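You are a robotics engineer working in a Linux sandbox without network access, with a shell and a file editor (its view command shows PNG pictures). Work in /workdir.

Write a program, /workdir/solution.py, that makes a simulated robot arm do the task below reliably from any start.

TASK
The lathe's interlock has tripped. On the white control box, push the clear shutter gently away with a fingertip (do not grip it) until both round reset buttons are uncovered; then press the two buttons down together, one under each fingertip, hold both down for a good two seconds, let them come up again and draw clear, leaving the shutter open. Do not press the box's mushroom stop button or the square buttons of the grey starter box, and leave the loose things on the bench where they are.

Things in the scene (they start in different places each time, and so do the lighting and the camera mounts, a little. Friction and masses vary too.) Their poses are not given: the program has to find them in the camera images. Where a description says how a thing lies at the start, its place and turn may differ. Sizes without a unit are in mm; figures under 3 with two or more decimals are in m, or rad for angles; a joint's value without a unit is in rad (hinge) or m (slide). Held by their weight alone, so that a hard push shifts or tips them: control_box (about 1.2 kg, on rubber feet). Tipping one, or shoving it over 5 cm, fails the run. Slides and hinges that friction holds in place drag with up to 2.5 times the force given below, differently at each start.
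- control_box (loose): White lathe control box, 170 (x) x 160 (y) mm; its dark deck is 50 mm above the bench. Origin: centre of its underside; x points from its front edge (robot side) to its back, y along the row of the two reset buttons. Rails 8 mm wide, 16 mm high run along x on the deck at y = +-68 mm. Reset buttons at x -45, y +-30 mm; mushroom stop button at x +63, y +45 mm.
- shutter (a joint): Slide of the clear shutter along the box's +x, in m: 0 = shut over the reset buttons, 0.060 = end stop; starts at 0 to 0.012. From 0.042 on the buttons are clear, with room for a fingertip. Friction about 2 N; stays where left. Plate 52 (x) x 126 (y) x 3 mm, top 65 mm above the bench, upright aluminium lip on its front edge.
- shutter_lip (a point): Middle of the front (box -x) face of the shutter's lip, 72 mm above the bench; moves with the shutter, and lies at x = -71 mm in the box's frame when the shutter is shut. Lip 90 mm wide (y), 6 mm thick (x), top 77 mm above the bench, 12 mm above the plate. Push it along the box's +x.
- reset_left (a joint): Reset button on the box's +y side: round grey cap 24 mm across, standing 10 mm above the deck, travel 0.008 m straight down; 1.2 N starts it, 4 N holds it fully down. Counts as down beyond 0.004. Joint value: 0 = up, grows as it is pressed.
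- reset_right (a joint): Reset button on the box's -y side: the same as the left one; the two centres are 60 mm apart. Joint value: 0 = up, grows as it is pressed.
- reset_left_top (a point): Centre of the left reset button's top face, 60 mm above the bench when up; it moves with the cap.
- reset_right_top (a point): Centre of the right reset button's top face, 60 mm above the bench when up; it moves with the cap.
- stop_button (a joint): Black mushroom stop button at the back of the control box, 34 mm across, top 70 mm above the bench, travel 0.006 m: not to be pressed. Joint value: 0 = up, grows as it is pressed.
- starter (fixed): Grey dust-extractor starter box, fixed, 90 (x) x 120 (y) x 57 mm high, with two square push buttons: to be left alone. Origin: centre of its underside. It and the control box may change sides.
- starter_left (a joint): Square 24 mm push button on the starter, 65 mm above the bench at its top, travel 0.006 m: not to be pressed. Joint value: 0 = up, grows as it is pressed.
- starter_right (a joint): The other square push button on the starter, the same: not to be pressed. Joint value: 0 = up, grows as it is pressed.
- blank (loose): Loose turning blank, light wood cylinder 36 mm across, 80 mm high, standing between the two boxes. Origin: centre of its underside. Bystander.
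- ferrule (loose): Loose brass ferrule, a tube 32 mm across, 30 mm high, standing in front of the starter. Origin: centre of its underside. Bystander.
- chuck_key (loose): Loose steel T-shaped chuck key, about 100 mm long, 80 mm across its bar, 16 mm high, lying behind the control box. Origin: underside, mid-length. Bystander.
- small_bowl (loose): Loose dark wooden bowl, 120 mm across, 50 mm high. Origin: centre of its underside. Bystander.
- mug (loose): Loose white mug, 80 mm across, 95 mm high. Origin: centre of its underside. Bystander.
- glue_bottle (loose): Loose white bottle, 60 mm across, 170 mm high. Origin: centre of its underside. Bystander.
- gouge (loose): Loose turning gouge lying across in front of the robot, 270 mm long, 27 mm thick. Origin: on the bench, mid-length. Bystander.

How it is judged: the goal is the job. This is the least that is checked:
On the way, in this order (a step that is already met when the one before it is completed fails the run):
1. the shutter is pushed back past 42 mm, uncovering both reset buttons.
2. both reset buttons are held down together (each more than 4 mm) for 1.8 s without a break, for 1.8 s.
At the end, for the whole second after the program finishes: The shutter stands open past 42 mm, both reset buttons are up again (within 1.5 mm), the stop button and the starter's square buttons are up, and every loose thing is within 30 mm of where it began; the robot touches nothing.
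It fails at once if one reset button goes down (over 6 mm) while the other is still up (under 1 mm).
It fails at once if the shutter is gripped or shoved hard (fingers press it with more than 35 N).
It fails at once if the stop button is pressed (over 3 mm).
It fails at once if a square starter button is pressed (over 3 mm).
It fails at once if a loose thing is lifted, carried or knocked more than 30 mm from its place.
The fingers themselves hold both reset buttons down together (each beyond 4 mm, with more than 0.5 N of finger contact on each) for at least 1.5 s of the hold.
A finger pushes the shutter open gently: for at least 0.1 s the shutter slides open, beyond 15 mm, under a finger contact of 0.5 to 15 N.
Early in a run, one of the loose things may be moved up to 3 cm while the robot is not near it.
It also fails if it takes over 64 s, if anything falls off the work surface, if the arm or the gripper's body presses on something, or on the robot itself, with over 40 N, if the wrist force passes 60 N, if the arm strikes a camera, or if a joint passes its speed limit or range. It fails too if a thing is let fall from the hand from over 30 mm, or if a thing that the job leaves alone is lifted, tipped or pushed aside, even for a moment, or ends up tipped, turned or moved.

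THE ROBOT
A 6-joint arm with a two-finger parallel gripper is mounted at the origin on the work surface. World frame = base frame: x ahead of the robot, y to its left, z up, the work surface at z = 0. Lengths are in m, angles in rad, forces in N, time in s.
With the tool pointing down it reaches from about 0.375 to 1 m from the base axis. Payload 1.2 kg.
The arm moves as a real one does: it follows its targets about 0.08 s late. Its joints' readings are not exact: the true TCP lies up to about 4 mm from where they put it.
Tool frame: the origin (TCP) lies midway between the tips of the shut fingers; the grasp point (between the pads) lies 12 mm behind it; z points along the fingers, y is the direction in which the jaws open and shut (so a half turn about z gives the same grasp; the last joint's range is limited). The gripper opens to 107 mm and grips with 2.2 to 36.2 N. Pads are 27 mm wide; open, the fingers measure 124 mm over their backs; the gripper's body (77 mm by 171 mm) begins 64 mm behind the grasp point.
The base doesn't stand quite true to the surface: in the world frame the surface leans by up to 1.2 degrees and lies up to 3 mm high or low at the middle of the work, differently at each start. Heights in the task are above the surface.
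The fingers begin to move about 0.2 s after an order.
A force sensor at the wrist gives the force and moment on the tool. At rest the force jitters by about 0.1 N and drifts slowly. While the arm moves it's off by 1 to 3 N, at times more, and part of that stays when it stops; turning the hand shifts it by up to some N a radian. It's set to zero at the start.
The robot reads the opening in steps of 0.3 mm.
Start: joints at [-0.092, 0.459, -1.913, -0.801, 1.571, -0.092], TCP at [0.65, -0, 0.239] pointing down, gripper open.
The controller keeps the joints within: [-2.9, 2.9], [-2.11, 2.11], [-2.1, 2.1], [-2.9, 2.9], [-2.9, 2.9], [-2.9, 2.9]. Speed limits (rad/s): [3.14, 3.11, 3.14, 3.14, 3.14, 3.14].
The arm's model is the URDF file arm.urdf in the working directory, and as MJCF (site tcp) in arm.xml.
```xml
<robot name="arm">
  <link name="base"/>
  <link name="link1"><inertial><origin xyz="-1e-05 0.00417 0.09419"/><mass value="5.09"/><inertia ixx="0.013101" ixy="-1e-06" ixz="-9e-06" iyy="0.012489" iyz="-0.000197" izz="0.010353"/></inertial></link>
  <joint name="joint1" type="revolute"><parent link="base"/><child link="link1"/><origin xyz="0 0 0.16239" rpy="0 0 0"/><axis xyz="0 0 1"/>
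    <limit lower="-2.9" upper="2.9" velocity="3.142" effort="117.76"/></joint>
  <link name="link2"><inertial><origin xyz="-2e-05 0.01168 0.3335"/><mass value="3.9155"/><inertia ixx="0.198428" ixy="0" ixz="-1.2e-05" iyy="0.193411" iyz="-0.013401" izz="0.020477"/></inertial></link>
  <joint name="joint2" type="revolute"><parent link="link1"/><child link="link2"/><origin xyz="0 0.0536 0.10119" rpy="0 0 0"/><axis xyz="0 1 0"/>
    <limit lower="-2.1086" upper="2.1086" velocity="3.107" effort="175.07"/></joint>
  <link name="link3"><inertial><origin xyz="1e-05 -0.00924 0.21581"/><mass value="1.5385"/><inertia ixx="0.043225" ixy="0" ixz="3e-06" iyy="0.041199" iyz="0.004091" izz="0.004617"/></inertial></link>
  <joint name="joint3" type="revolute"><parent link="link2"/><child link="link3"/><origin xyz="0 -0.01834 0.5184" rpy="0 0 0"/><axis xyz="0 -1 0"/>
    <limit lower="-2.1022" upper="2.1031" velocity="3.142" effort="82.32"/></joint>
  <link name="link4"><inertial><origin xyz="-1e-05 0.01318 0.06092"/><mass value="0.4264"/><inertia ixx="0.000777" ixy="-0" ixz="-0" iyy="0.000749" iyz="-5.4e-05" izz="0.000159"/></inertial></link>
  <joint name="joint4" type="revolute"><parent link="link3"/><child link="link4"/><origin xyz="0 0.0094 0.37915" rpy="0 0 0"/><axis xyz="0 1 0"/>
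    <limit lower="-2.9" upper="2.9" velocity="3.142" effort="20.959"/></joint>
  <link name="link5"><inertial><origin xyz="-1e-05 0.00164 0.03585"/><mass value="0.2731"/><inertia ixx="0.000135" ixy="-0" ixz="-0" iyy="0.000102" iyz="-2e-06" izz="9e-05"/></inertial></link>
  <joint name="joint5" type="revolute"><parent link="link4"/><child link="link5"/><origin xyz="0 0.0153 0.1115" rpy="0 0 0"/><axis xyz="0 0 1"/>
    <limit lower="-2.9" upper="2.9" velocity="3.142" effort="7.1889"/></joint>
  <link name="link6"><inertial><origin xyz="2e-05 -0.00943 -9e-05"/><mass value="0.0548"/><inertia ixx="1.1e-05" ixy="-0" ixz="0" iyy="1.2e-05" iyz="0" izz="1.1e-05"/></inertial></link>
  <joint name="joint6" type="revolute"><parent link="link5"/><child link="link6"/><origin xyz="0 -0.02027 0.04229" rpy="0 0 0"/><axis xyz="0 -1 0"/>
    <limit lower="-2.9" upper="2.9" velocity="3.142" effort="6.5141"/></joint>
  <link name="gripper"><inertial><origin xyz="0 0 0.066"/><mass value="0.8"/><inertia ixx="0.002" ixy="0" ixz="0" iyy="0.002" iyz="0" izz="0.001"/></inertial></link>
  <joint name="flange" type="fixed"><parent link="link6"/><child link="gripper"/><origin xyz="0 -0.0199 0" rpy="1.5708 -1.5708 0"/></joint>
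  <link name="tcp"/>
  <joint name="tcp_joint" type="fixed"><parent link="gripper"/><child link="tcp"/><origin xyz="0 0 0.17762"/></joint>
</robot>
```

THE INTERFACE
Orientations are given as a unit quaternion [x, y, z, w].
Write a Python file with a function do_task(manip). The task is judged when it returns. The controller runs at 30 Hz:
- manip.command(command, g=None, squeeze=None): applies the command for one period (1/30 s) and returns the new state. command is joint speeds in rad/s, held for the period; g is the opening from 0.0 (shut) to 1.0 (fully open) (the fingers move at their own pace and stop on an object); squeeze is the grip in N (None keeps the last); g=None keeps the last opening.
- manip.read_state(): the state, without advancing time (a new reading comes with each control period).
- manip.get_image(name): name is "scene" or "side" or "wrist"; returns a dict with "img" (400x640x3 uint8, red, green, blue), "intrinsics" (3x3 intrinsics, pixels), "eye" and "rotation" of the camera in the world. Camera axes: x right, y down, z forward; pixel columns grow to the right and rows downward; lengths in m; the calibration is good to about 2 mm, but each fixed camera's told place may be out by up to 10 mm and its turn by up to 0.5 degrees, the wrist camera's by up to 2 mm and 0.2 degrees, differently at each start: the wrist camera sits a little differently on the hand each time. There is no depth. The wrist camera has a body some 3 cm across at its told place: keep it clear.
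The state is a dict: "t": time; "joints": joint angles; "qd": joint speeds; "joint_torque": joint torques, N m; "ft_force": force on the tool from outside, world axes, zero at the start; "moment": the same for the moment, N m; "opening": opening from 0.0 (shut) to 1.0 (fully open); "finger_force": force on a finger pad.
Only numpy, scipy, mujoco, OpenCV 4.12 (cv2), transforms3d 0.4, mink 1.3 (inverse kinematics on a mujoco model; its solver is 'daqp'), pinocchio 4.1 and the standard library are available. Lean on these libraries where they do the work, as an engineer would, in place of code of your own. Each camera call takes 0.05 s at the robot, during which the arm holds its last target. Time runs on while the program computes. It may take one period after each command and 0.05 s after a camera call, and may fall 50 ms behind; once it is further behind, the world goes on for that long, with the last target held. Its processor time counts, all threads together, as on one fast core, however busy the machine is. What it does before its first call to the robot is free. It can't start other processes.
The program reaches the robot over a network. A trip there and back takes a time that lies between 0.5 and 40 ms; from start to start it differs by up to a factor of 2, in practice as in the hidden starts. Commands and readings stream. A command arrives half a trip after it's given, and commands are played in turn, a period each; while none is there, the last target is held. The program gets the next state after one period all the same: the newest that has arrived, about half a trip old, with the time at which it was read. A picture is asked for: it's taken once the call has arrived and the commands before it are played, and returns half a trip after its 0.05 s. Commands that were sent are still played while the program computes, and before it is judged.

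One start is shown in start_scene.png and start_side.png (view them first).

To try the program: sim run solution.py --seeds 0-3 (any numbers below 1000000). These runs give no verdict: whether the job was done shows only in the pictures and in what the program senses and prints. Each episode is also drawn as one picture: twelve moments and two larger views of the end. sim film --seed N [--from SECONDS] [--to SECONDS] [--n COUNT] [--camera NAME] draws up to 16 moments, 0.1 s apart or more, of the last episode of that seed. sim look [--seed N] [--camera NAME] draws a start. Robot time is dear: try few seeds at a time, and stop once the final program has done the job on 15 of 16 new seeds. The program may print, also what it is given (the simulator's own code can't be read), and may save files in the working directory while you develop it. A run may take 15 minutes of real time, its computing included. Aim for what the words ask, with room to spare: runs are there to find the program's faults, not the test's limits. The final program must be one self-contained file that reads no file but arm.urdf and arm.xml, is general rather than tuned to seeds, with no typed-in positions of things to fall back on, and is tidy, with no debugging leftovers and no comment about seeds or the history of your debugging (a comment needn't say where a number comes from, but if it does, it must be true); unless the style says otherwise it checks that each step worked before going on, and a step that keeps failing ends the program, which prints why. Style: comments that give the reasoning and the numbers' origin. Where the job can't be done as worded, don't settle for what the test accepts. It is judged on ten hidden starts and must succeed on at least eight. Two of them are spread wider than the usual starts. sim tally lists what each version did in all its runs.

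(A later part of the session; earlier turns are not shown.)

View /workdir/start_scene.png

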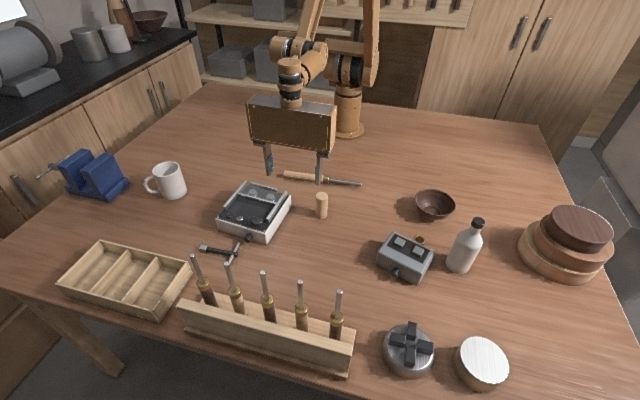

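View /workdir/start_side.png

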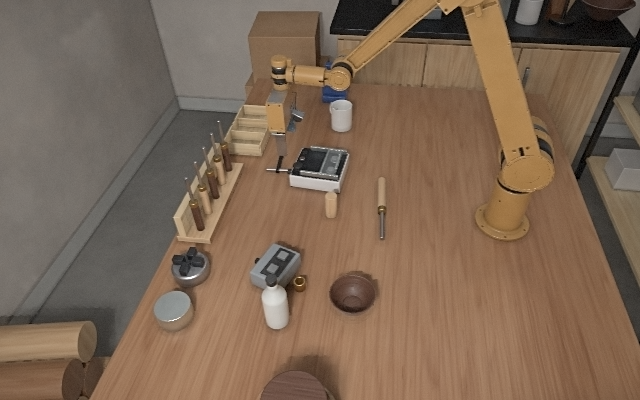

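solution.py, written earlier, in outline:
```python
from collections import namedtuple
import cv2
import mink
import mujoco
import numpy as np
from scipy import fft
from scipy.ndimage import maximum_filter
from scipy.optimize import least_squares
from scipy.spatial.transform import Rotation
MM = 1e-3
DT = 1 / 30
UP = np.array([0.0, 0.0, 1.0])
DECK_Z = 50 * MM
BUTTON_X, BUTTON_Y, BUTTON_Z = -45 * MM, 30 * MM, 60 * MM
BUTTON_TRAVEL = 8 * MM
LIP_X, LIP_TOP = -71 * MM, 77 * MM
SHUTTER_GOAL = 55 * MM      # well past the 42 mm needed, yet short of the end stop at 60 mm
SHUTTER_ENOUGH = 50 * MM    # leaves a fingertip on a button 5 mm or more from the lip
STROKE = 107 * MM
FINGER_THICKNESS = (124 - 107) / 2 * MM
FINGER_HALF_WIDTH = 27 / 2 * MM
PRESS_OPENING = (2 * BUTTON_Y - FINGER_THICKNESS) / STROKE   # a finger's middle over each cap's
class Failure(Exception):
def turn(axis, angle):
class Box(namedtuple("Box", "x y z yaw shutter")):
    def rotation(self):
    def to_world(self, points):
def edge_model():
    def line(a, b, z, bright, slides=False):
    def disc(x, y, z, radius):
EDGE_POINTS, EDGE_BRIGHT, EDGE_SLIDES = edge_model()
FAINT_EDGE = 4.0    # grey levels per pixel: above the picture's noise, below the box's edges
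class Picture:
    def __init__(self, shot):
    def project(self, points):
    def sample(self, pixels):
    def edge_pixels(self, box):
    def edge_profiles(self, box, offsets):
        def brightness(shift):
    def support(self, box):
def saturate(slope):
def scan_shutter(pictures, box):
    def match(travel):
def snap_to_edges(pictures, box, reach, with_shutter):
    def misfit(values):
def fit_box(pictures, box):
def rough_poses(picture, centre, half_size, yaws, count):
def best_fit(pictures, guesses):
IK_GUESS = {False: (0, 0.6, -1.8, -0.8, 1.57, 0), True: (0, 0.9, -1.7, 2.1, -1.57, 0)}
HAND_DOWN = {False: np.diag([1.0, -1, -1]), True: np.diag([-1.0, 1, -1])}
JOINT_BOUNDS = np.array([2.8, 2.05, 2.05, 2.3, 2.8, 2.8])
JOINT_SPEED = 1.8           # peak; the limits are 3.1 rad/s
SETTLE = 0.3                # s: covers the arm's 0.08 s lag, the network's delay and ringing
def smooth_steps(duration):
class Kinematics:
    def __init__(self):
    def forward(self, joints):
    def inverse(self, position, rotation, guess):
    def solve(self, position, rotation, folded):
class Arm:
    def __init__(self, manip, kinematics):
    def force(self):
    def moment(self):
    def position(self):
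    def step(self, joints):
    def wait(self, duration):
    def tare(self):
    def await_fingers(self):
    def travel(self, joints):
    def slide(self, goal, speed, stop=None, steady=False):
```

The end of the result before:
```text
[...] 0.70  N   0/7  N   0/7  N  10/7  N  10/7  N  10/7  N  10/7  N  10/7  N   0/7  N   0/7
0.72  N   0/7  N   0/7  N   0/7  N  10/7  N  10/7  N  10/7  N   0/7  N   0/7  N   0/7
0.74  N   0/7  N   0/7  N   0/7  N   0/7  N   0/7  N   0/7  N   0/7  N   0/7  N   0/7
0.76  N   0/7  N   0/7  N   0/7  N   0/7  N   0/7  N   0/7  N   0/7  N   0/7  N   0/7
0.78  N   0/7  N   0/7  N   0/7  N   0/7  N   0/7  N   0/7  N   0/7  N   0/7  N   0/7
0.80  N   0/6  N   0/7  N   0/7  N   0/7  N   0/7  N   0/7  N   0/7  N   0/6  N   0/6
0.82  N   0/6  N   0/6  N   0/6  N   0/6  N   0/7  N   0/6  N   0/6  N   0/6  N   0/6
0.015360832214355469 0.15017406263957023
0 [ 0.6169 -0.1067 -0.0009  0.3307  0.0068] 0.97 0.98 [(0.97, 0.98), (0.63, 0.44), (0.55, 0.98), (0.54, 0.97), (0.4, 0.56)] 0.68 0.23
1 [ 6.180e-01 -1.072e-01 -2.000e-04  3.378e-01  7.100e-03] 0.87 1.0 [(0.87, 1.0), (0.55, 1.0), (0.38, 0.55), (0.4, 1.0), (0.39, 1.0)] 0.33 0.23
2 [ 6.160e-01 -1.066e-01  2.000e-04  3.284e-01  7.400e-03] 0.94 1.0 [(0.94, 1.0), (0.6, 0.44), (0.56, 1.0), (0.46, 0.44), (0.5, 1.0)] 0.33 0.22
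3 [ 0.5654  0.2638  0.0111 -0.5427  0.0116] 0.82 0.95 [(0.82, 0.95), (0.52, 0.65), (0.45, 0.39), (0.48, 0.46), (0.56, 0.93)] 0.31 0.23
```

```bash
cd /workdir; cat > tail.txt <<'E'

_do=do_task
def do_task(manip):
    import pickle,os
    class P:
        log=[]; shots=[]
        def read_state(s): return manip.read_state()
        def command(s,c,g=None,squeeze=None):
            st=manip.command(c,g=g); s.log.append((c,st)); return st
        def get_image(s,n):
            im=manip.get_image(n); s.shots.append((n,im,manip.read_state()))
            if EXTRA and len(s.shots)==3:
                for m in ('side','scene'): s.shots.append((m,manip.get_image(m),manip.read_state()))
            return im
    p=P()
    try: _do(p)
    finally:
        n=len(os.listdir('data')); pickle.dump((p.log,p.shots),open(f'data/r{n}.pkl','wb')); print('saved',n)
EXTRA=True
E
cat solution.py tail.txt > dev.py; sim run dev.py --seeds 2-3
```

```text
seed 2: ran (27.42 s, 0.82 s of it while the program computed)
  peaks (forces smoothed over 0.04 s; joint_speed as a share of its limit): {'wrist_N': 12.16, 'joint_speed': 0.57}
  printed:
    survey Box(x=np.float64(0.6121912311339708), y=np.float64(0.13383373250950426), z=np.float64(0.0020878372567946354), yaw=np.float64(-0.461107375217671), shutter=np.float64(0.007410996940017217)) 0.935064935064935 1.0 1.4667
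    close [ 0.6162  0.1322  0.0047 -0.4569  0.0067] 0.85 1.0 5.7667 [ 0.02  0.71 -1.43  2.09 -1.66  0.5 ]
    posture True -14.999999999999998
    close [ 0.6163  0.1322  0.0046 -0.4571  0.0557] 0.88 0.99 13.875 [ 0.02  0.71 -1.42  2.1  -1.66  0.5 ]
    posture True -14.999999999999998
    press 0.012934175741284526 0.007680774313138211 [-0.35752461  0.77879421 12.22297361] [ 0.07856843 -0.38602745  0.02886516] 0.019705541372700128
    hold 11.829030345289985 12.353041468197457
    close [ 0.6163  0.1322  0.0046 -0.4574  0.0557] 0.88 0.98 25.925 [ 0.02  0.71 -1.42  2.1  -1.66  0.5 ]
    Done: both buttons held, shutter open by 56 mm.
    saved 3
seed 3: ran (27.92 s, 0.96 s of it while the program computed)
  peaks (forces smoothed over 0.04 s; joint_speed as a share of its limit): {'wrist_N': 12.38, 'joint_speed': 0.57}
  printed:
    survey Box(x=np.float64(0.5433140770519336), y=np.float64(-0.1390688632226704), z=np.float64(-0.0013031008501756178), yaw=np.float64(0.4807729596912824), shutter=np.float64(0.008910697543531694)) 0.974025974025974 1.0 1.4667
    close [ 5.440e-01 -1.399e-01  4.000e-04  4.820e-01  8.200e-03] 0.92 0.89 5.6833 [-0.26  0.69 -1.51  2.16 -1.57 -0.74]
    posture True -10.0
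    close [ 5.439e-01 -1.400e-01  5.000e-04  4.819e-01  5.410e-02] 0.94 0.92 13.75 [-0.26  0.69 -1.51  2.16 -1.57 -0.74]
    posture True -10.0
    press 0.011670108565795596 0.00815320020274643 [ 1.10817628  0.08031738 12.3845673 ] [-0.01583714 -0.51086995 -0.02576242] -0.020251011829287215
    hold 12.04047892957157 12.70159003044591
    close [ 0.5439 -0.1399  0.0006  0.4823  0.0541] 0.94 0.91 26.3167 [-0.26  0.69 -1.51  2.16 -1.57 -0.74]
    Done: both buttons held, shutter open by 54 mm.
    saved 2
seed 2 drawn, picture: /workdir/pics/film_6_2.png
seed 3 drawn, picture: /workdir/pics/film_6_3.png
2 run
```

View /workdir/pics/film_6_2.png

```bash
cd /workdir; cat > t5.py <<'E'
import pickle,cv2,numpy as np,sys
from solution import *
out=[]
for n in (2,3):
    log,sh=pickle.load(open(f'data/r{n}.pkl','rb'))
    out.append(np.vstack([sh[k][1]['img'][...,::-1] for k in (1,2,5,3)]))
cv2.imwrite('w.png',np.hstack(out))
k=Kinematics()
log,sh=pickle.load(open(f'data/r3.pkl','rb'))
b=Box(0.6162,0.1322,0.0047,-0.4569,0)
for c,s in log[::4]:
    if 6.5<s['t']<12.8 or 16<s['t']<24.5:
        p=(k.forward(s['joints'])[0]-b[:3])@b.rotation
        print(round(s['t'],2),(p*1e3).round(1),(s['ft_force']@b.rotation).round(1),(s['moment']@b.rotation).round(2),round(s['opening'],3),s['joints'][3].round(2))
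E
python t5.py
```

View /workdir/w.png

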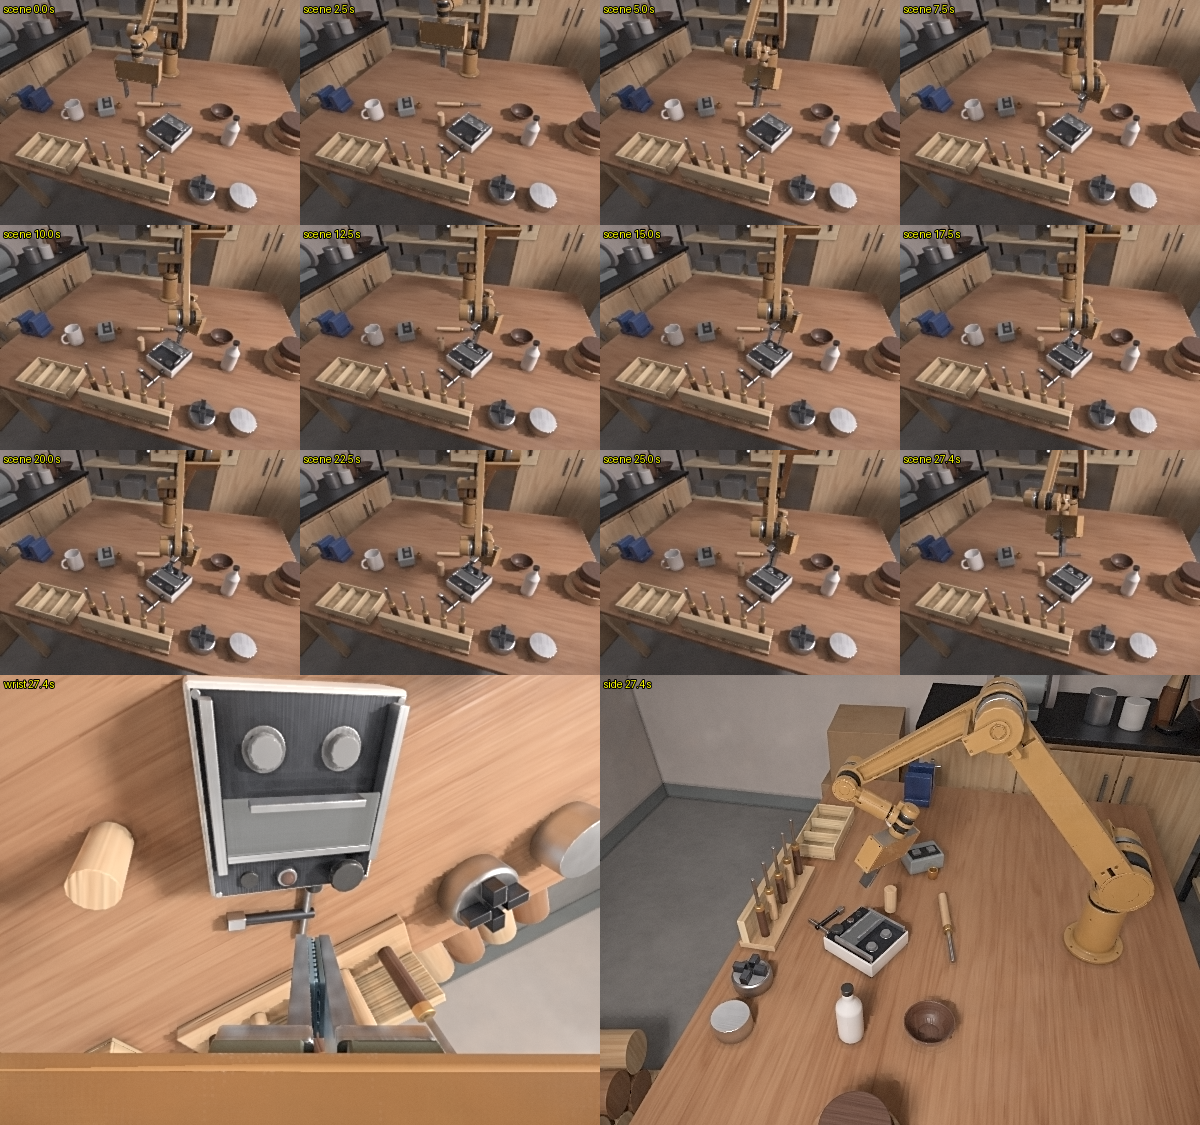

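```text
6.61 [-13.8 -18.9 154.3] [-1.4 -0.8 -1.4] [-0.15  0.2   0.03] 0.005 2.13
6.74 [-38.2 -10.3 134.3] [-0.7  1.3 -0.8] [-0.09  0.19  0.04] 0.005 2.15
6.88 [-61.7  -3.9 116.6] [-1.6  0.5  1.5] [-0.04  0.21  0.04] 0.005 2.17
7.01 [-78.9  -0.3 104.6] [-2.   1.1 -0.5] [-0.02  0.21  0.03] 0.005 2.19
7.14 [-86.7   0.8  99.8] [-1.6  1.  -0. ] [0.01 0.21 0.04] 0.005 2.2
7.28 [-87.3   0.4  99.6] [-2.   0.3  0.4] [-0.01  0.17  0.03] 0.005 2.2
7.41 [-87.    0.1  99.8] [-2.4  0.5 -0.1] [-0.02  0.18  0.03] 0.005 2.2
7.54 [-86.8   0.  100. ] [-2.2  0.5 -0.3] [-0.01  0.19  0.03] 0.005 2.2
7.67 [-86.8   0.  100. ] [-2.1  0.4 -0.2] [-0.01  0.18  0.03] 0.005 2.2
7.81 [-86.9  -0.  100. ] [-2.2  0.4 -0.3] [-0.02  0.18  0.03] 0.005 2.2
7.94 [-86.7   0.2  98.2] [-2.3  0.2 -0. ] [-0.01  0.17  0.03] 0.005 2.2
8.07 [-86.7   0.1  90.8] [-2.7  0.6  0.8] [-0.01  0.18  0.03] 0.005 2.18
8.21 [-86.9  -0.1  80.6] [-2.5  0.1 -0.4] [-0.01  0.19  0.03] 0.005 2.17
8.34 [-87.   -0.2  71.3] [-2.3  0.6 -0.2] [-0.02  0.19  0.03] 0.005 2.15
8.47 [-87.   -0.2  65.9] [-1.4  0.3 -0.2] [-0.01  0.19  0.03] 0.005 2.14
8.61 [-87.   -0.1  64.7] [-1.9  0.3 -0.3] [-0.01  0.18  0.04] 0.005 2.14
8.74 [-87.    0.   64.8] [-2.   0.5 -0.4] [-0.01  0.17  0.04] 0.005 2.14
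8.88 [-87.1   0.1  64.7] [-1.9  0.4 -0.4] [-0.01  0.17  0.03] 0.005 2.14
9.01 [-87.1   0.1  64.8] [-2.2  0.4 -0.2] [-0.02  0.17  0.03] 0.005 2.14
9.14 [-87.1   0.1  64.7] [-1.9  0.5 -0.3] [-0.01  0.18  0.03] 0.005 2.14
9.28 [-87.1   0.1  64.7] [-1.8  0.5 -0.3] [-0.02  0.17  0.03] 0.005 2.14
9.41 [-86.7   0.4  64.9] [-2.3  0.6 -0.2] [-0.02  0.19  0.03] 0.005 2.14
9.54 [-85.2   0.7  65.6] [-1.9  0.2 -0.6] [-0.01  0.18  0.04] 0.005 2.14
9.68 [-82.9   0.5  65.7] [-2.3  0.6 -0.1] [-0.    0.17  0.03] 0.005 2.15
9.81 [-79.9   0.3  65.3] [-2.1  0.4 -0.7] [-0.01  0.18  0.04] 0.005 2.15
9.94 [-77.4   0.2  65.1] [-6.6  0.7  1.3] [0.15 0.88 0.09] 0.005 2.16
10.07 [-72.8   0.2  65.1] [-6.5  0.1  1.6] [-0.03  0.87  0.02] 0.005 2.16
10.21 [-67.3   0.2  65. ] [-6.7  0.3  1.5] [0.01 0.87 0.05] 0.005 2.17
10.34 [-61.8   0.2  65. ] [-6.5  0.5  2. ] [0.02 0.86 0.05] 0.005 2.17
10.47 [-56.1   0.2  65. ] [-6.7  0.5  1.5] [0.03 0.86 0.05] 0.005 2.18
10.61 [-50.7   0.2  65. ] [-6.2  0.5  1.7] [0.01 0.84 0.05] 0.005 2.19
10.74 [-45.6   0.1  65. ] [-6.5  0.9  2. ] [0.02 0.83 0.04] 0.005 2.2
10.88 [-41.    0.1  65. ] [-6.8  0.3  2.5] [0.   0.82 0.04] 0.005 2.2
11.01 [-37.    0.1  65. ] [-6.3  0.3  2.5] [0.   0.82 0.04] 0.005 2.21
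11.14 [-33.8   0.1  65. ] [-6.4  0.5  2.1] [-0.02  0.79  0.04] 0.005 2.21
11.28 [-31.4   0.1  65. ] [-6.6  0.6  2.7] [-0.04  0.79  0.02] 0.005 2.22
11.41 [-29.9   0.1  65. ] [-6.3  0.2  2.6] [-0.05  0.78  0.03] 0.005 2.22
11.54 [-29.1   0.1  65. ] [-6.2  0.1  2.4] [-0.06  0.79  0.02] 0.005 2.22
11.68 [-28.8   0.1  65. ] [-6.5 -0.2  2.3] [-0.08  0.78  0.01] 0.005 2.22
11.81 [-28.8   0.1  65. ] [-5.9  0.   2.2] [-0.08  0.74  0.02] 0.005 2.22
11.94 [-30.5  -0.2  63.9] [-1.8  0.3 -0. ] [-0.01  0.18  0.03] 0.005 2.21
12.07 [-33.1  -0.1  64.5] [-2.1  0.6 -0.4] [-0.01  0.19  0.04] 0.005 2.21
12.21 [-33.8  -0.4  68.8] [-1.3  0.3 -1. ] [-0.02  0.2   0.03] 0.005 2.22
12.34 [-33.8  -0.2  85.1] [-2.   0.5 -0. ] [-0.02  0.17  0.03] 0.005 2.25
12.47 [-33.1   0.5 100.1] [-2.  -0.   0.6] [-0.02  0.16  0.04] 0.005 2.27
12.61 [-33.3   0.6 101.7] [-2.   0.1 -0.7] [-0.02  0.18  0.04] 0.005 2.27
12.74 [-3.250e+01  1.000e-01  1.016e+02] [-2.2  1.  -0.4] [0.   0.21 0.04] 0.005 2.26
16.12 [-37.3   0.3  87.7] [-2.3  0.4 -0.3] [-0.01  0.18  0.03] 0.481 2.24
16.26 [-37.5   0.1  78.7] [-2.1  0.5 -0.6] [-0.    0.18  0.03] 0.481 2.23
16.39 [-37.7   0.   72.1] [-1.8  0.1 -0.2] [-0.01  0.18  0.04] 0.481 2.22
16.52 [-37.6   0.   69.3] [-2.   0.4 -0.3] [-0.02  0.19  0.03] 0.481 2.22
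16.66 [-37.6   0.1  69.2] [-2.   0.8 -0.2] [-0.01  0.17  0.03] 0.481 2.21
16.79 [-37.6   0.1  69.2] [-1.9  0.5 -0.2] [-0.    0.18  0.02] 0.481 2.21
16.93 [-37.6   0.1  69.2] [-2.3  0.5 -0.3] [-0.02  0.19  0.03] 0.481 2.21
17.06 [-37.6   0.1  69.2] [-1.9  0.5 -0.1] [-0.01  0.17  0.04] 0.481 2.21
17.19 [-37.5   0.2  69.1] [-2.1  0.4 -0.1] [-0.01  0.19  0.04] 0.481 2.21
17.32 [-37.4   0.3  68.8] [-2.2  0.7 -0.2] [-0.01  0.18  0.05] 0.481 2.21
17.46 [-37.4   0.2  67.9] [-2.1  0.4 -0.5] [-0.01  0.18  0.03] 0.481 2.21
17.59 [-37.5   0.2  67. ] [-1.8  0.6 -0.2] [-0.02  0.17  0.03] 0.481 2.21
17.73 [-37.6   0.1  66.2] [-2.2  0.3 -0.3] [-0.01  0.19  0.03] 0.481 2.21
17.86 [-37.5   0.1  65.6] [-2.3  0.5 -0. ] [-0.02  0.18  0.03] 0.481 2.21
17.99 [-37.6   0.2  64.9] [-2.3  0.3 -0. ] [-0.02  0.18  0.03] 0.481 2.21
18.12 [-37.6   0.2  64.2] [-2.2  0.5 -0.1] [-0.02  0.18  0.03] 0.481 2.21
18.26 [-37.6   0.2  63.6] [-1.9  0.7  0.2] [-0.01  0.18  0.03] 0.481 2.21
18.39 [-37.6   0.2  63. ] [-2.3  0.6  0.8] [0.02 0.15 0.04] 0.481 2.2
18.52 [-37.6   0.2  62.4] [-2.5  0.7  1.1] [0.   0.14 0.04] 0.481 2.2
18.66 [-37.6   0.2  61.9] [-2.4  0.5  2.5] [-0.01  0.13  0.03] 0.481 2.2
18.79 [-37.6   0.2  61.2] [-2.5  0.7  3.2] [0.   0.11 0.04] 0.481 2.2
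18.93 [-37.6   0.3  60.5] [-2.5  0.6  3.2] [0.02 0.09 0.05] 0.481 2.2
19.06 [-37.6   0.3  59.8] [-2.7  0.7  3.9] [0.04 0.08 0.05] 0.481 2.2
19.19 [-37.6   0.3  59.1] [-2.6  0.8  4.4] [0.04 0.07 0.05] 0.481 2.2
19.32 [-37.6   0.3  58.5] [-2.9  0.9  4.9] [0.07 0.06 0.05] 0.481 2.2
19.46 [-37.6   0.3  57.8] [-2.5  1.1  5.1] [0.07 0.04 0.06] 0.481 2.2
19.59 [-37.6   0.3  57.2] [-2.8  0.7  5.5] [0.08 0.05 0.06] 0.481 2.2
19.73 [-37.6   0.3  56.7] [-2.6  0.7  6.1] [0.09 0.03 0.06] 0.481 2.19
19.86 [-37.6   0.3  56.1] [-2.7  0.8  6.3] [0.09 0.04 0.05] 0.481 2.19
19.99 [-37.6   0.3  55.5] [-2.7  1.   6.7] [0.09 0.02 0.05] 0.481 2.19
20.12 [-37.6   0.3  54.9] [-2.7  1.   7.5] [ 0.11 -0.    0.06] 0.481 2.19
20.26 [-37.6   0.3  54.7] [-2.8  0.8 10.7] [ 0.18 -0.12  0.06] 0.481 2.19
20.39 [-37.6   0.3  54.6] [-3.1  1.  11.8] [ 0.22 -0.15  0.06] 0.481 2.19
20.52 [-37.6   0.3  54.6] [-3.   0.9 11.7] [ 0.23 -0.15  0.06] 0.481 2.19
20.66 [-37.6   0.4  54.6] [-2.9  0.9 11.8] [ 0.22 -0.14  0.06] 0.481 2.19
20.79 [-37.6   0.4  54.6] [-3.1  1.  11.8] [ 0.21 -0.15  0.07] 0.481 2.19
20.93 [-37.6   0.3  54.6] [-3.   1.  11.9] [ 0.21 -0.15  0.06] 0.481 2.19
21.06 [-37.6   0.3  54.6] [-2.9  1.  11.9] [ 0.21 -0.14  0.06] 0.481 2.19
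21.19 [-37.6   0.3  54.6] [-2.9  0.9 11.8] [ 0.22 -0.13  0.06] 0.481 2.19
21.32 [-37.6   0.3  54.6] [-2.9  0.8 11.9] [ 0.21 -0.14  0.05] 0.481 2.19
21.46 [-37.6   0.3  54.6] [-2.9  0.9 11.9] [ 0.22 -0.15  0.06] 0.481 2.19
21.59 [-37.6   0.3  54.6] [-3.   0.7 12. ] [ 0.22 -0.15  0.07] 0.481 2.19
21.73 [-37.6   0.3  54.6] [-2.8  1.  11.7] [ 0.22 -0.15  0.07] 0.481 2.19
21.86 [-37.6   0.4  54.6] [-3.  1. 12.] [ 0.21 -0.14  0.06] 0.481 2.19
21.99 [-37.6   0.3  54.6] [-2.9  0.9 12. ] [ 0.21 -0.14  0.06] 0.481 2.19
22.12 [-37.6   0.3  54.6] [-3.   1.  11.9] [ 0.2  -0.15  0.06] 0.481 2.19
22.26 [-37.6   0.3  54.6] [-3.   0.7 11.9] [ 0.22 -0.14  0.07] 0.481 2.19
22.39 [-37.6   0.3  54.6] [-2.9  0.9 11.9] [ 0.22 -0.14  0.05] 0.481 2.19
22.52 [-37.6   0.4  54.6] [-2.9  0.7 11.9] [ 0.21 -0.14  0.07] 0.481 2.19
22.66 [-37.6   0.3  54.6] [-2.9  1.  11.8] [ 0.22 -0.15  0.07] 0.481 2.19
22.79 [-37.6   0.3  54.6] [-3.   0.7 11.9] [ 0.21 -0.14  0.06] 0.481 2.19
22.93 [-37.6   0.3  54.6] [-3.   0.9 11.7] [ 0.21 -0.15  0.06] 0.481 2.19
23.06 [-37.6   0.3  54.6] [-3.   0.7 11.9] [ 0.21 -0.14  0.06] 0.481 2.19
23.19 [-37.6   0.3  54.6] [-2.9  0.9 11.9] [ 0.21 -0.14  0.06] 0.481 2.19
23.32 [-37.6   0.4  54.6] [-2.9  0.8 11.7] [ 0.22 -0.15  0.06] 0.481 2.19
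23.46 [-37.6   0.3  54.9] [-2.4  1.1  7.5] [ 0.14 -0.08  0.07] 0.481 2.19
23.59 [-37.7   0.3  57.4] [-0.4  1.8  5.6] [ 0.2  -0.28  0.08] 0.481 2.2
23.73 [-37.7   0.2  61.9] [-0.5  0.9  2.2] [ 0.11 -0.22  0.05] 0.481 2.2
23.86 [-38.2  -0.1  66. ] [-2.   0.3 -0. ] [-0.02  0.17  0.03] 0.481 2.21
23.99 [-38.    0.1  68.5] [-2.3  0.3 -0.3] [-0.01  0.18  0.03] 0.481 2.21
24.12 [-37.9   0.1  69.2] [-1.8  0.8 -0.3] [-0.01  0.18  0.04] 0.481 2.21
24.26 [-38.1  -0.1  74.5] [-2.1  0.2 -1.3] [-0.02  0.18  0.04] 0.481 2.22
24.39 [-37.8   0.2  89. ] [-2.3  0.4 -0.2] [-0.01  0.17  0.03] 0.481 2.25
```

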